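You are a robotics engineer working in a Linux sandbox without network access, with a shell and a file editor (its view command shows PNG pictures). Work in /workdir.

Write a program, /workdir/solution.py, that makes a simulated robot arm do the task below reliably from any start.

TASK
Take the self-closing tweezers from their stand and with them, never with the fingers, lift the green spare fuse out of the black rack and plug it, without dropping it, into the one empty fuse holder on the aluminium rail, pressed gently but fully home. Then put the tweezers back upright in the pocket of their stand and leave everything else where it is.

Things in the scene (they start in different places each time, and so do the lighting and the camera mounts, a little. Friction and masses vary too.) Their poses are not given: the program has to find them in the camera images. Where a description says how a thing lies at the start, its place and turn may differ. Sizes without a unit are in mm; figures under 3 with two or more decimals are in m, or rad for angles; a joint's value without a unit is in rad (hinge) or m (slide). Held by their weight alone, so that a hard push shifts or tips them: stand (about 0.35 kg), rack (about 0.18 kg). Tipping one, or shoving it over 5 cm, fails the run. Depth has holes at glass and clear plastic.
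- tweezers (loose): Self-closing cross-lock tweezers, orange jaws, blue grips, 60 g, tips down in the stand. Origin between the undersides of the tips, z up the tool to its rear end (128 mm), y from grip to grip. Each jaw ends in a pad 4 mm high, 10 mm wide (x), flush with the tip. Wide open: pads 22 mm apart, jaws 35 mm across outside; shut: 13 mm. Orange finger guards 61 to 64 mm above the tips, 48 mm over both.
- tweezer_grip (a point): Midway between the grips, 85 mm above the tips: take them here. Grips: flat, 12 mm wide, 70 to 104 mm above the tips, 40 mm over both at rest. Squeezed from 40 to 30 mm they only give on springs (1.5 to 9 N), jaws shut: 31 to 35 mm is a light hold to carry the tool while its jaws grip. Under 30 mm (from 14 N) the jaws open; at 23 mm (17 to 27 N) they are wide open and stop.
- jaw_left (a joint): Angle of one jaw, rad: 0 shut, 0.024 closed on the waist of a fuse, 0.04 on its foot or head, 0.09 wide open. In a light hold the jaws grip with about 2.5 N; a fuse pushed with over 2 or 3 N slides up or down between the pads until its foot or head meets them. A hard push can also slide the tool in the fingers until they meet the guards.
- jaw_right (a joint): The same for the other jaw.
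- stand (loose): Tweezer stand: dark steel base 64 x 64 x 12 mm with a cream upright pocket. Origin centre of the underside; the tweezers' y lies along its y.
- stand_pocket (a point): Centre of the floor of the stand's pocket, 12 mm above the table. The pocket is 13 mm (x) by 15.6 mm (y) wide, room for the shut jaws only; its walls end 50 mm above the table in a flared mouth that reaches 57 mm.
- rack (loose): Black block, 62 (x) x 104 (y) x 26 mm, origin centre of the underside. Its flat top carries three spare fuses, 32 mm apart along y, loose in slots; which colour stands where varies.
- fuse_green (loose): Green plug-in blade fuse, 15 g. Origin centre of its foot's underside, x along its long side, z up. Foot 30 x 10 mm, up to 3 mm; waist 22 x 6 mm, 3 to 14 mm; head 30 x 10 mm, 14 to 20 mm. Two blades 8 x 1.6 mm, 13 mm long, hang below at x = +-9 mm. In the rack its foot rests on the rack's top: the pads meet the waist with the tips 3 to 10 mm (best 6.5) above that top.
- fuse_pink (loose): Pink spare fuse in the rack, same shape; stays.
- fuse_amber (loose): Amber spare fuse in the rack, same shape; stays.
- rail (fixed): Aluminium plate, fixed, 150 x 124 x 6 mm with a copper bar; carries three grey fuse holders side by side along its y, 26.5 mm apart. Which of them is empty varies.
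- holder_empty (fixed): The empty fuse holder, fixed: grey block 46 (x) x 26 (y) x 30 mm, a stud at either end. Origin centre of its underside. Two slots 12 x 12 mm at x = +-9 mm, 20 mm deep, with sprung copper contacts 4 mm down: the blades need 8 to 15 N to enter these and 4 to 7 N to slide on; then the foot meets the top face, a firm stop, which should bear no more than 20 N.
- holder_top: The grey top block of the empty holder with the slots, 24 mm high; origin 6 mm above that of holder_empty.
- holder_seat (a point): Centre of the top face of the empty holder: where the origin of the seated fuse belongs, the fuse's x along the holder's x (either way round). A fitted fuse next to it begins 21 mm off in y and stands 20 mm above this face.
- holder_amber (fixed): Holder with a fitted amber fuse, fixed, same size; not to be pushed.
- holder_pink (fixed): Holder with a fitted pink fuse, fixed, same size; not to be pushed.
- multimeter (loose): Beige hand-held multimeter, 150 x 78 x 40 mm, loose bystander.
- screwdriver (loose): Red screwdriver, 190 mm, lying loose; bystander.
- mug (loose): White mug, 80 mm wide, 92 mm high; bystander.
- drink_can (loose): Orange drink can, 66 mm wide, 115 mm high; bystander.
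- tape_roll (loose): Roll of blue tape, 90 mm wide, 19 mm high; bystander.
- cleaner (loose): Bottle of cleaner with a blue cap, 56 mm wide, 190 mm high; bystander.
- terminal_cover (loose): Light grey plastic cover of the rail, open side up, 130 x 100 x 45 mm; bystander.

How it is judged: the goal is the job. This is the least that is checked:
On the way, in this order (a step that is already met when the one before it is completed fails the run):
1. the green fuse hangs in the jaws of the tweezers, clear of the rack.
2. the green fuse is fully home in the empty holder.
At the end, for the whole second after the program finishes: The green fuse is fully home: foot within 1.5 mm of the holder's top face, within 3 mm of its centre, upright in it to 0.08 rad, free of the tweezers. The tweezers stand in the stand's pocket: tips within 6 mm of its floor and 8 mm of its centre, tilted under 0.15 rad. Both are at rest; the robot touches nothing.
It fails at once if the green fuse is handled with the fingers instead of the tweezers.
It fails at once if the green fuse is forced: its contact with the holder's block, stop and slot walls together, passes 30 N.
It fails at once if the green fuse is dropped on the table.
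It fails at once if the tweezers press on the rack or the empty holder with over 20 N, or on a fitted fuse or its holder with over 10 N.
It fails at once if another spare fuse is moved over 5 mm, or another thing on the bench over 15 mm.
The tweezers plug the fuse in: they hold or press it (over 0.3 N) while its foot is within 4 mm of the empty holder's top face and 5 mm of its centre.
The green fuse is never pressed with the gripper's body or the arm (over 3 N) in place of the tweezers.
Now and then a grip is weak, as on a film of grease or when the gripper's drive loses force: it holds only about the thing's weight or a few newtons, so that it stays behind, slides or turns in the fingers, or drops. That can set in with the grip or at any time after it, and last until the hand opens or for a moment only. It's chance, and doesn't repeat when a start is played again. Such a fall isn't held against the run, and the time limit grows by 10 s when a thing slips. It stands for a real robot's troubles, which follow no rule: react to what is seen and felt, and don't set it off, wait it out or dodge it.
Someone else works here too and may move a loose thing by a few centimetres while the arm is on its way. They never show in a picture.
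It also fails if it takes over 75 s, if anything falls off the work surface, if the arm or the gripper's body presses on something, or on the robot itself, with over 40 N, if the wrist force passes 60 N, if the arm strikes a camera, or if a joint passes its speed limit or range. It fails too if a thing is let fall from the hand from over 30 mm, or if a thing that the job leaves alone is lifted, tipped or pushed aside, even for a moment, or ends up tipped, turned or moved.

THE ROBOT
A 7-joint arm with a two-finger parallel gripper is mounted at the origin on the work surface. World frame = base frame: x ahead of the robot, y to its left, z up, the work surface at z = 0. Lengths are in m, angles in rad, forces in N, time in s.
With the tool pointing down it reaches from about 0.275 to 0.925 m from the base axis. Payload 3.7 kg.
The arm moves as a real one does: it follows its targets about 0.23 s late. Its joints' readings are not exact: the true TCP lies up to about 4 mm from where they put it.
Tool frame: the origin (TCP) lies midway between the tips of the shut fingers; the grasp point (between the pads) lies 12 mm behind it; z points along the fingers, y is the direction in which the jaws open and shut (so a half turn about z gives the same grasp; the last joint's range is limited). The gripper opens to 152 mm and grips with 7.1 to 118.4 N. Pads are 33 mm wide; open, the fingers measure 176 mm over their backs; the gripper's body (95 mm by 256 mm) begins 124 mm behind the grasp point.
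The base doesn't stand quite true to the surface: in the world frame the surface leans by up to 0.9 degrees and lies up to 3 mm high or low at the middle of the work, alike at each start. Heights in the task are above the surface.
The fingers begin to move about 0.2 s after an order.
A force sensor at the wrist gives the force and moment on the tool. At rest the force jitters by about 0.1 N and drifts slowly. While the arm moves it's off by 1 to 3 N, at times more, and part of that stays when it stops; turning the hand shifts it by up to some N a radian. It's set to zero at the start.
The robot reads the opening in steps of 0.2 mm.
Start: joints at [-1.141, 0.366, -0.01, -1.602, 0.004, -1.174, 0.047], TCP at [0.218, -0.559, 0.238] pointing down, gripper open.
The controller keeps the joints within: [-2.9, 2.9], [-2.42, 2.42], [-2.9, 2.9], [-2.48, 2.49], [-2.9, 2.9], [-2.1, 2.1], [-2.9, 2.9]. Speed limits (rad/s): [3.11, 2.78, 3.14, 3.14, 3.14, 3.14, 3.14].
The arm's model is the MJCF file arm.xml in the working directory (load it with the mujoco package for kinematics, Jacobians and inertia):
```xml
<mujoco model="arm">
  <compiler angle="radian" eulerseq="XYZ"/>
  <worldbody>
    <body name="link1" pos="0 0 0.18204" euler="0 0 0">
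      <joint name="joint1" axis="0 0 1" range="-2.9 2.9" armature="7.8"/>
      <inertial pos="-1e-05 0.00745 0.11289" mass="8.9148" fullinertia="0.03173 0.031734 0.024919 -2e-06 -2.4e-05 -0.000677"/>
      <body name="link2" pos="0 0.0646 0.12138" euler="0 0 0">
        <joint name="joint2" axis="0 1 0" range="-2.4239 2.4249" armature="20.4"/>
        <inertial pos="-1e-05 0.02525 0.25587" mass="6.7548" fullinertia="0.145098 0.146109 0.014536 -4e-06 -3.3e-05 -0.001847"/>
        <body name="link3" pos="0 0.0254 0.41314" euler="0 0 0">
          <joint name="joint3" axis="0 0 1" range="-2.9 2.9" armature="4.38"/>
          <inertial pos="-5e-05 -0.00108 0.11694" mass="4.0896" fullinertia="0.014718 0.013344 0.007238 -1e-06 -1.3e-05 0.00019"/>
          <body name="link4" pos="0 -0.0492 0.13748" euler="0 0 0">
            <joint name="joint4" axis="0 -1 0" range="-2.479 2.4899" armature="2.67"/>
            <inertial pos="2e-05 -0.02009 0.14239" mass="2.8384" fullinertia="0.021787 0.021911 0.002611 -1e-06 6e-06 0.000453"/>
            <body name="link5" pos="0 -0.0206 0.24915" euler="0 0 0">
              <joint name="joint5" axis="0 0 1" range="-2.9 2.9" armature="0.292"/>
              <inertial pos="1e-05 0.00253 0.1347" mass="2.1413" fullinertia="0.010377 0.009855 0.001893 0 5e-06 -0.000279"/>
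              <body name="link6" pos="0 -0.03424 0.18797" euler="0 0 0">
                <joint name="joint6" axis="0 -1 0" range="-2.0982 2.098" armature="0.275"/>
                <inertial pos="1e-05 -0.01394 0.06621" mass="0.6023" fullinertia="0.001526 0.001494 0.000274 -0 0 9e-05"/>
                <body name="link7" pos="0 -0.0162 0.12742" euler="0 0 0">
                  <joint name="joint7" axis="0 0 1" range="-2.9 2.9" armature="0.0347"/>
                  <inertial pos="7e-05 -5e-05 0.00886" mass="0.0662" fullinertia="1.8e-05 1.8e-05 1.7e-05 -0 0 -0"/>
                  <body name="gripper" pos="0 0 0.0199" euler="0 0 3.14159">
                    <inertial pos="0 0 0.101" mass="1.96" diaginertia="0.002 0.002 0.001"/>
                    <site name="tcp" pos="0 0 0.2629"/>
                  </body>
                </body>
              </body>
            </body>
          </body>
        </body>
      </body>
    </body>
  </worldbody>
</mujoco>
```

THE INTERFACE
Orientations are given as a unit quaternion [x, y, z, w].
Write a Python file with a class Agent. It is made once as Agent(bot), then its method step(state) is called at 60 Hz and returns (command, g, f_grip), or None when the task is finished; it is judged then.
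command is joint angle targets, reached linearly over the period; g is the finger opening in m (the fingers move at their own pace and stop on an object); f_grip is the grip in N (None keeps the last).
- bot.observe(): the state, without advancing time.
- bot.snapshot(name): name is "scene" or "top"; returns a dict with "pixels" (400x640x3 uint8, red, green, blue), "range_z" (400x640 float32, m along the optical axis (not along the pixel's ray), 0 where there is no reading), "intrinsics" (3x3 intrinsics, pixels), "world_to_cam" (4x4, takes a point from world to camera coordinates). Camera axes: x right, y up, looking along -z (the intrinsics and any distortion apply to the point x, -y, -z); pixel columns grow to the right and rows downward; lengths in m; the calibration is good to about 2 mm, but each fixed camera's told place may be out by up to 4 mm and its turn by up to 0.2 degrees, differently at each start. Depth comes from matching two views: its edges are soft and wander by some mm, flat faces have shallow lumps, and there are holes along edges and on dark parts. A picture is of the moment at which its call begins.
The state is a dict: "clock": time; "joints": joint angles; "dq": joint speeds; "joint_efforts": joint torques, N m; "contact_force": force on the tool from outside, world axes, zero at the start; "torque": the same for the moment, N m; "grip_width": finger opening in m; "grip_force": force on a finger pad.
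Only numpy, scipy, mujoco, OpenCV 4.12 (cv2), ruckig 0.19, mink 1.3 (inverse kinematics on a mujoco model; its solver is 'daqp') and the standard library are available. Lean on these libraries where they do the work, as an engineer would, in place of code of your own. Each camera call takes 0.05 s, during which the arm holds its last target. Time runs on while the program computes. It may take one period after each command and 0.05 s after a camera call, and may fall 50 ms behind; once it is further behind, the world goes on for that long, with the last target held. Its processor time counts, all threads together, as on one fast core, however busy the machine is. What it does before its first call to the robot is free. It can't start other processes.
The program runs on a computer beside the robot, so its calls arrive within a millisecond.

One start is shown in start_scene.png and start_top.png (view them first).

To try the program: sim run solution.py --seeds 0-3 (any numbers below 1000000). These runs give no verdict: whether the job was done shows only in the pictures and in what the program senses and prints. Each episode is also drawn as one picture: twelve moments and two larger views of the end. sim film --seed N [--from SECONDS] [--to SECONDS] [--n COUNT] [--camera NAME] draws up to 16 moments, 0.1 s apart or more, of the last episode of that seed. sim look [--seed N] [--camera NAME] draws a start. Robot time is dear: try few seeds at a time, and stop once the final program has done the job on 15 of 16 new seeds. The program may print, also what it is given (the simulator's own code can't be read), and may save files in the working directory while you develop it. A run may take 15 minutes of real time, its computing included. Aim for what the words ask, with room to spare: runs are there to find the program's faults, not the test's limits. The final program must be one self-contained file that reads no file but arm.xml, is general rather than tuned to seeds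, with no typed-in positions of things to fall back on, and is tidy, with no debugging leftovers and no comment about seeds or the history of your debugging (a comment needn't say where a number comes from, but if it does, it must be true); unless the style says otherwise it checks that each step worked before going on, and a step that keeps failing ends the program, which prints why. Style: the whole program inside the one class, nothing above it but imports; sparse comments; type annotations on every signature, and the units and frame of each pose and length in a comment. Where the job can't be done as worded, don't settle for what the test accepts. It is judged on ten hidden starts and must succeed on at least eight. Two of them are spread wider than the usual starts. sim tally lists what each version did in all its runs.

View /workdir/start_scene.png

View /workdir/start_top.png

```bash
cd /workdir; ls -la; sim --help; sim run --help; sim look --help; sim film --help; nproc; python -V
```

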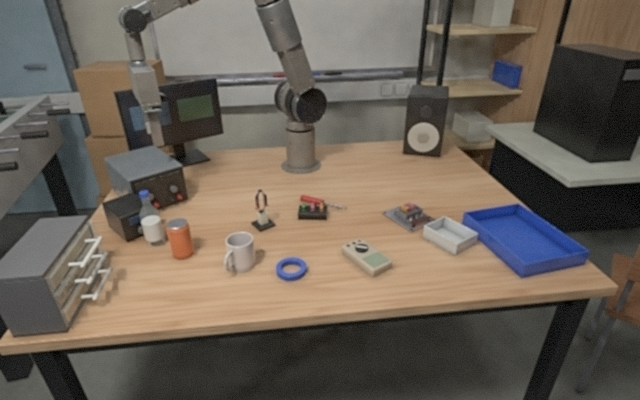

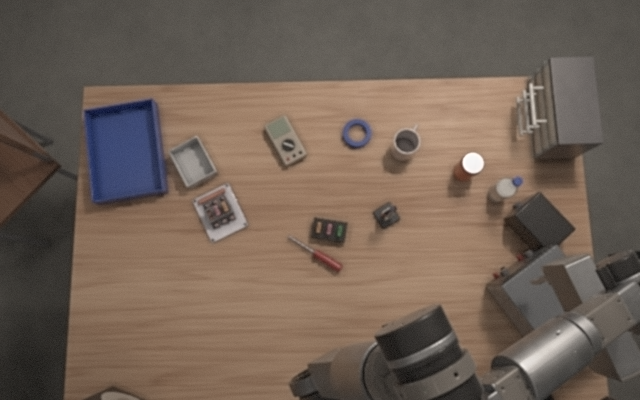

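```text
total 692
drwxr-xr-x  3 agent agent   4096 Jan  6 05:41 .
drwxr-xr-x 23 root  root    4096 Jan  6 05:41 ..
-rw-r--r--  1 agent agent   2421 Jan  1  1970 arm.xml
drwxr-xr-x  2 agent agent   4096 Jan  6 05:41 pics
-rw-r--r--  1 agent agent 357998 Jan  1  1970 start_scene.png
-rw-r--r--  1 agent agent 330565 Jan  1  1970 start_top.png
usage: sim [-h] {run,look,film,tally} ...

positional arguments:
  {run,look,film,tally}

options:
  -h, --help            show this help message and exit
usage: sim run [-h] [--seeds SEEDS] [--film] program

positional arguments:
  program

options:
  -h, --help     show this help message and exit
  --seeds SEEDS
  --film
usage: sim look [-h] [--seed SEED] [--camera CAMERA]

options:
  -h, --help       show this help message and exit
  --seed SEED
  --camera CAMERA
usage: sim film [-h] [--seed SEED] [--from START] [--to STOP] [--n N]
                [--camera CAMERA]

options:
  -h, --help       show this help message and exit
  --seed SEED
  --from START
  --to STOP
  --n N
  --camera CAMERA
4
Python 3.13.15
```

```bash
cd /workdir; mkdir -p data dev; cat > dev/cap.py <<'E'
import numpy as np, pickle, time, os
class Agent:
    def __init__(s, bot):
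        d={'st':bot.observe()}
        for n in ('top','scene'):
            d[n]=[bot.snapshot(n) for _ in range(8)]
        d['st2']=bot.observe()
        k=len([f for f in os.listdir('data') if f.startswith('cap')])
        pickle.dump(d,open(f'data/cap_{time.time():.3f}.pkl','wb'))
        print(d['st'],d['st2']['clock'])
        for n in ('top','scene'): print(d[n][0].keys(), d[n][0]['intrinsics'], np.linalg.inv(d[n][0]['world_to_cam']))
    def step(s,state): return None
E
time sim run dev/cap.py --seeds 0-3; ls data pics; sim tally
```

```text
seed 0: ran (2.17 s, 0.07 s of it while the program computed)
  peaks (forces smoothed over 0.04 s; joint_speed as a share of its limit): {'wrist_N': 0.05, 'joint_speed': 0.0}
  printed:
    {'clock': 0.0, 'joints': array([-1.14122777,  0.3668586 , -0.00999978, -1.60256781,  0.00402298,
           -1.17370793,  0.04681607]), 'dq': array([-2.48114955e-03, -9.69238425e-04, -2.19688453e-03, -2.19138699e-04,
            1.44990856e-03,  4.13316516e-03,  8.25415433e-06]), 'joint_efforts': array([ 6.57044442e-01, -6.71493986e+01, -2.14212413e+00,  2.11114116e+01,
           -1.07989278e+00, -7.77073872e-02,  1.98639831e-02]), 'contact_force': array([0., 0., 0.]), 'torque': array([-0.00447118, -0.00289213, -0.00672537]), 'grip_force': 0.0, 'grip_width': 0.15248099999999998} 0.8
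    dict_keys(['pixels', 'range_z', 'intrinsics', 'world_to_cam']) [[512.9471451    0.         324.24262469]
     [  0.         512.9471451  197.74573004]
     [  0.           0.           1.        ]] [[-0.02015555  0.98043934 -0.19578677  0.27096141]
     [-0.99972821 -0.01746915  0.01543838  0.03089265]
     [ 0.01171617  0.19604473  0.98052496  1.57786755]
     [ 0.          0.          0.          1.        ]]
    dict_keys(['pixels', 'range_z', 'intrinsics', 'world_to_cam']) [[399.48247152   0.         317.57036134]
     [  0.         399.48247152 201.48155295]
     [  0.           0.           1.        ]] [[ 0.10575675 -0.50541989  0.85636805  1.67023717]
     [ 0.99434926  0.06173798 -0.08635953 -0.08903987]
     [-0.00922261  0.86066204  0.5090931   0.76100979]
     [ 0.          0.          0.          1.        ]]
seed 1: ran (2.15 s, 0.05 s of it while the program computed)
  peaks (forces smoothed over 0.04 s; joint_speed as a share of its limit): {'wrist_N': 0.05, 'joint_speed': 0.0}
  printed:
    {'clock': 0.0, 'joints': array([-1.1412177 ,  0.36686783, -0.01001382, -1.60257784,  0.00402583,
           -1.17368129,  0.04679616]), 'dq': array([-2.12678421e-03, -6.92773405e-05,  2.42649958e-03,  1.87726927e-03,
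            1.75409816e-03,  2.29373239e-03,  7.02520446e-04]), 'joint_efforts': array([ 6.59923632e-01, -6.71279747e+01, -2.13182488e+00,  2.11369144e+01,
           -1.06080863e+00, -6.94791053e-02,  1.95285423e-02]), 'contact_force': array([0., 0., 0.]), 'torque': array([ 0.00663666, -0.01518437,  0.00449245]), 'grip_force': 0.0, 'grip_width': 0.15248099999999998} 0.8
    dict_keys(['pixels', 'range_z', 'intrinsics', 'world_to_cam']) [[512.9471451    0.         324.24262469]
     [  0.         512.9471451  197.74573004]
     [  0.           0.           1.        ]] [[-0.03599031  0.97884456 -0.20141505  0.25607583]
     [-0.99933559 -0.0340914   0.01288991  0.04101938]
     [ 0.00575069  0.20174514  0.97942117  1.6004758 ]
     [ 0.          0.          0.          1.        ]]
    dict_keys(['pixels', 'range_z', 'intrinsics', 'world_to_cam']) [[399.48247152   0.         317.57036134]
     [  0.         399.48247152 201.48155295]
     [  0.           0.           1.        ]] [[ 0.13085916 -0.48473385  0.86481731  1.67192964]
     [ 0.99137955  0.06971464 -0.11093447 -0.11153395]
     [-0.00651674  0.87187899  0.48967802  0.72484282]
     [ 0.          0.          0.          1.        ]]
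seed 2: ran (2.16 s, 0.06 s of it while the program computed)
  peaks (forces smoothed over 0.04 s; joint_speed as a share of its limit): {'wrist_N': 0.05, 'joint_speed': 0.0}
  printed:
    {'clock': 0.0, 'joints': array([-1.14120415,  0.36686818, -0.01000735, -1.60256875,  0.00401487,
           -1.17367321,  0.04680288]), 'dq': array([ 1.45279051e-03,  8.97595892e-04,  1.26231073e-03, -1.98581122e-03,
            1.45494778e-03,  1.05724534e-03, -4.65643578e-05]), 'joint_efforts': array([ 6.56657946e-01, -6.71476394e+01, -2.16384460e+00,  2.11111779e+01,
           -1.07402347e+00, -7.62533770e-02, -3.30936128e-03]), 'contact_force': array([0., 0., 0.]), 'torque': array([ 0.00167142,  0.0087199 , -0.00474919]), 'grip_force': 0.0, 'grip_width': 0.15248099999999998} 0.8
    dict_keys(['pixels', 'range_z', 'intrinsics', 'world_to_cam']) [[512.9471451    0.         324.24262469]
     [  0.         512.9471451  197.74573004]
     [  0.           0.           1.        ]] [[-0.07921776  0.97694785 -0.19823584  0.2657709 ]
     [-0.99671208 -0.07422962  0.03248067  0.05897105]
     [ 0.01701695  0.2001571   0.97961603  1.60324285]
     [ 0.          0.          0.          1.        ]]
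    dict_keys(['pixels', 'range_z', 'intrinsics', 'world_to_cam']) [[399.48247152   0.         317.57036134]
     [  0.         399.48247152 201.48155295]
     [  0.           0.           1.        ]] [[ 0.10251242 -0.4983045   0.86092034  1.69010626]
     [ 0.99409139  0.08236922 -0.07069384 -0.08466304]
     [-0.03568627  0.8630805   0.50380408  0.74857179]
     [ 0.          0.          0.          1.        ]]
seed 3: ran (2.15 s, 0.05 s of it while the program computed)
  peaks (forces smoothed over 0.04 s; joint_speed as a share of its limit): {'wrist_N': 0.05, 'joint_speed': 0.0}
  printed:
    {'clock': 0.0, 'joints': array([-1.14121391,  0.36686636, -0.0100174 , -1.6025699 ,  0.00403938,
           -1.17368659,  0.04680605]), 'dq': array([ 0.00018785,  0.00137587, -0.00066816, -0.00142159,  0.0002809 ,
           -0.00102018, -0.00036258]), 'joint_efforts': array([ 6.78408798e-01, -6.71384907e+01, -2.15265941e+00,  2.10916125e+01,
           -1.07458045e+00, -6.38184028e-02,  2.39998037e-02]), 'contact_force': array([0., 0., 0.]), 'torque': array([-0.00441698, -0.00614041, -0.00938975]), 'grip_force': 0.0, 'grip_width': 0.15248099999999998} 0.8
    dict_keys(['pixels', 'range_z', 'intrinsics', 'world_to_cam']) [[512.9471451    0.         324.24262469]
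     [  0.         512.9471451  197.74573004]
     [  0.           0.           1.        ]] [[ 0.02299077  0.98420507 -0.1755329   0.27904246]
     [-0.99968997  0.0243115   0.0053771   0.04206748]
     [ 0.00955964  0.17535486  0.98445888  1.60472005]
     [ 0.          0.          0.          1.        ]]
    dict_keys(['pixels', 'range_z', 'intrinsics', 'world_to_cam']) [[399.48247152   0.         317.57036134]
     [  0.         399.48247152 201.48155295]
     [  0.           0.           1.        ]] [[ 0.10834444 -0.50070657  0.85880988  1.68868739]
     [ 0.99390445  0.07227059 -0.08325203 -0.10053848]
     [-0.02038186  0.86259486  0.50548461  0.74992814]
     [ 0.          0.          0.          1.        ]]
4 run
data:
cap_1799214119.061.pkl
cap_1799214119.089.pkl
cap_1799214119.098.pkl
cap_1799214119.101.pkl

pics:
version 1, dev/cap.py: 4 runs, on seeds 0-3; peak wrist force 0 N, highest fall 0 mm, largest shift of a thing to be left alone 0 mm
The program as it stands hasn't run.

real	0m10.274s
user	0m0.027s
sys	0m0.004s
```

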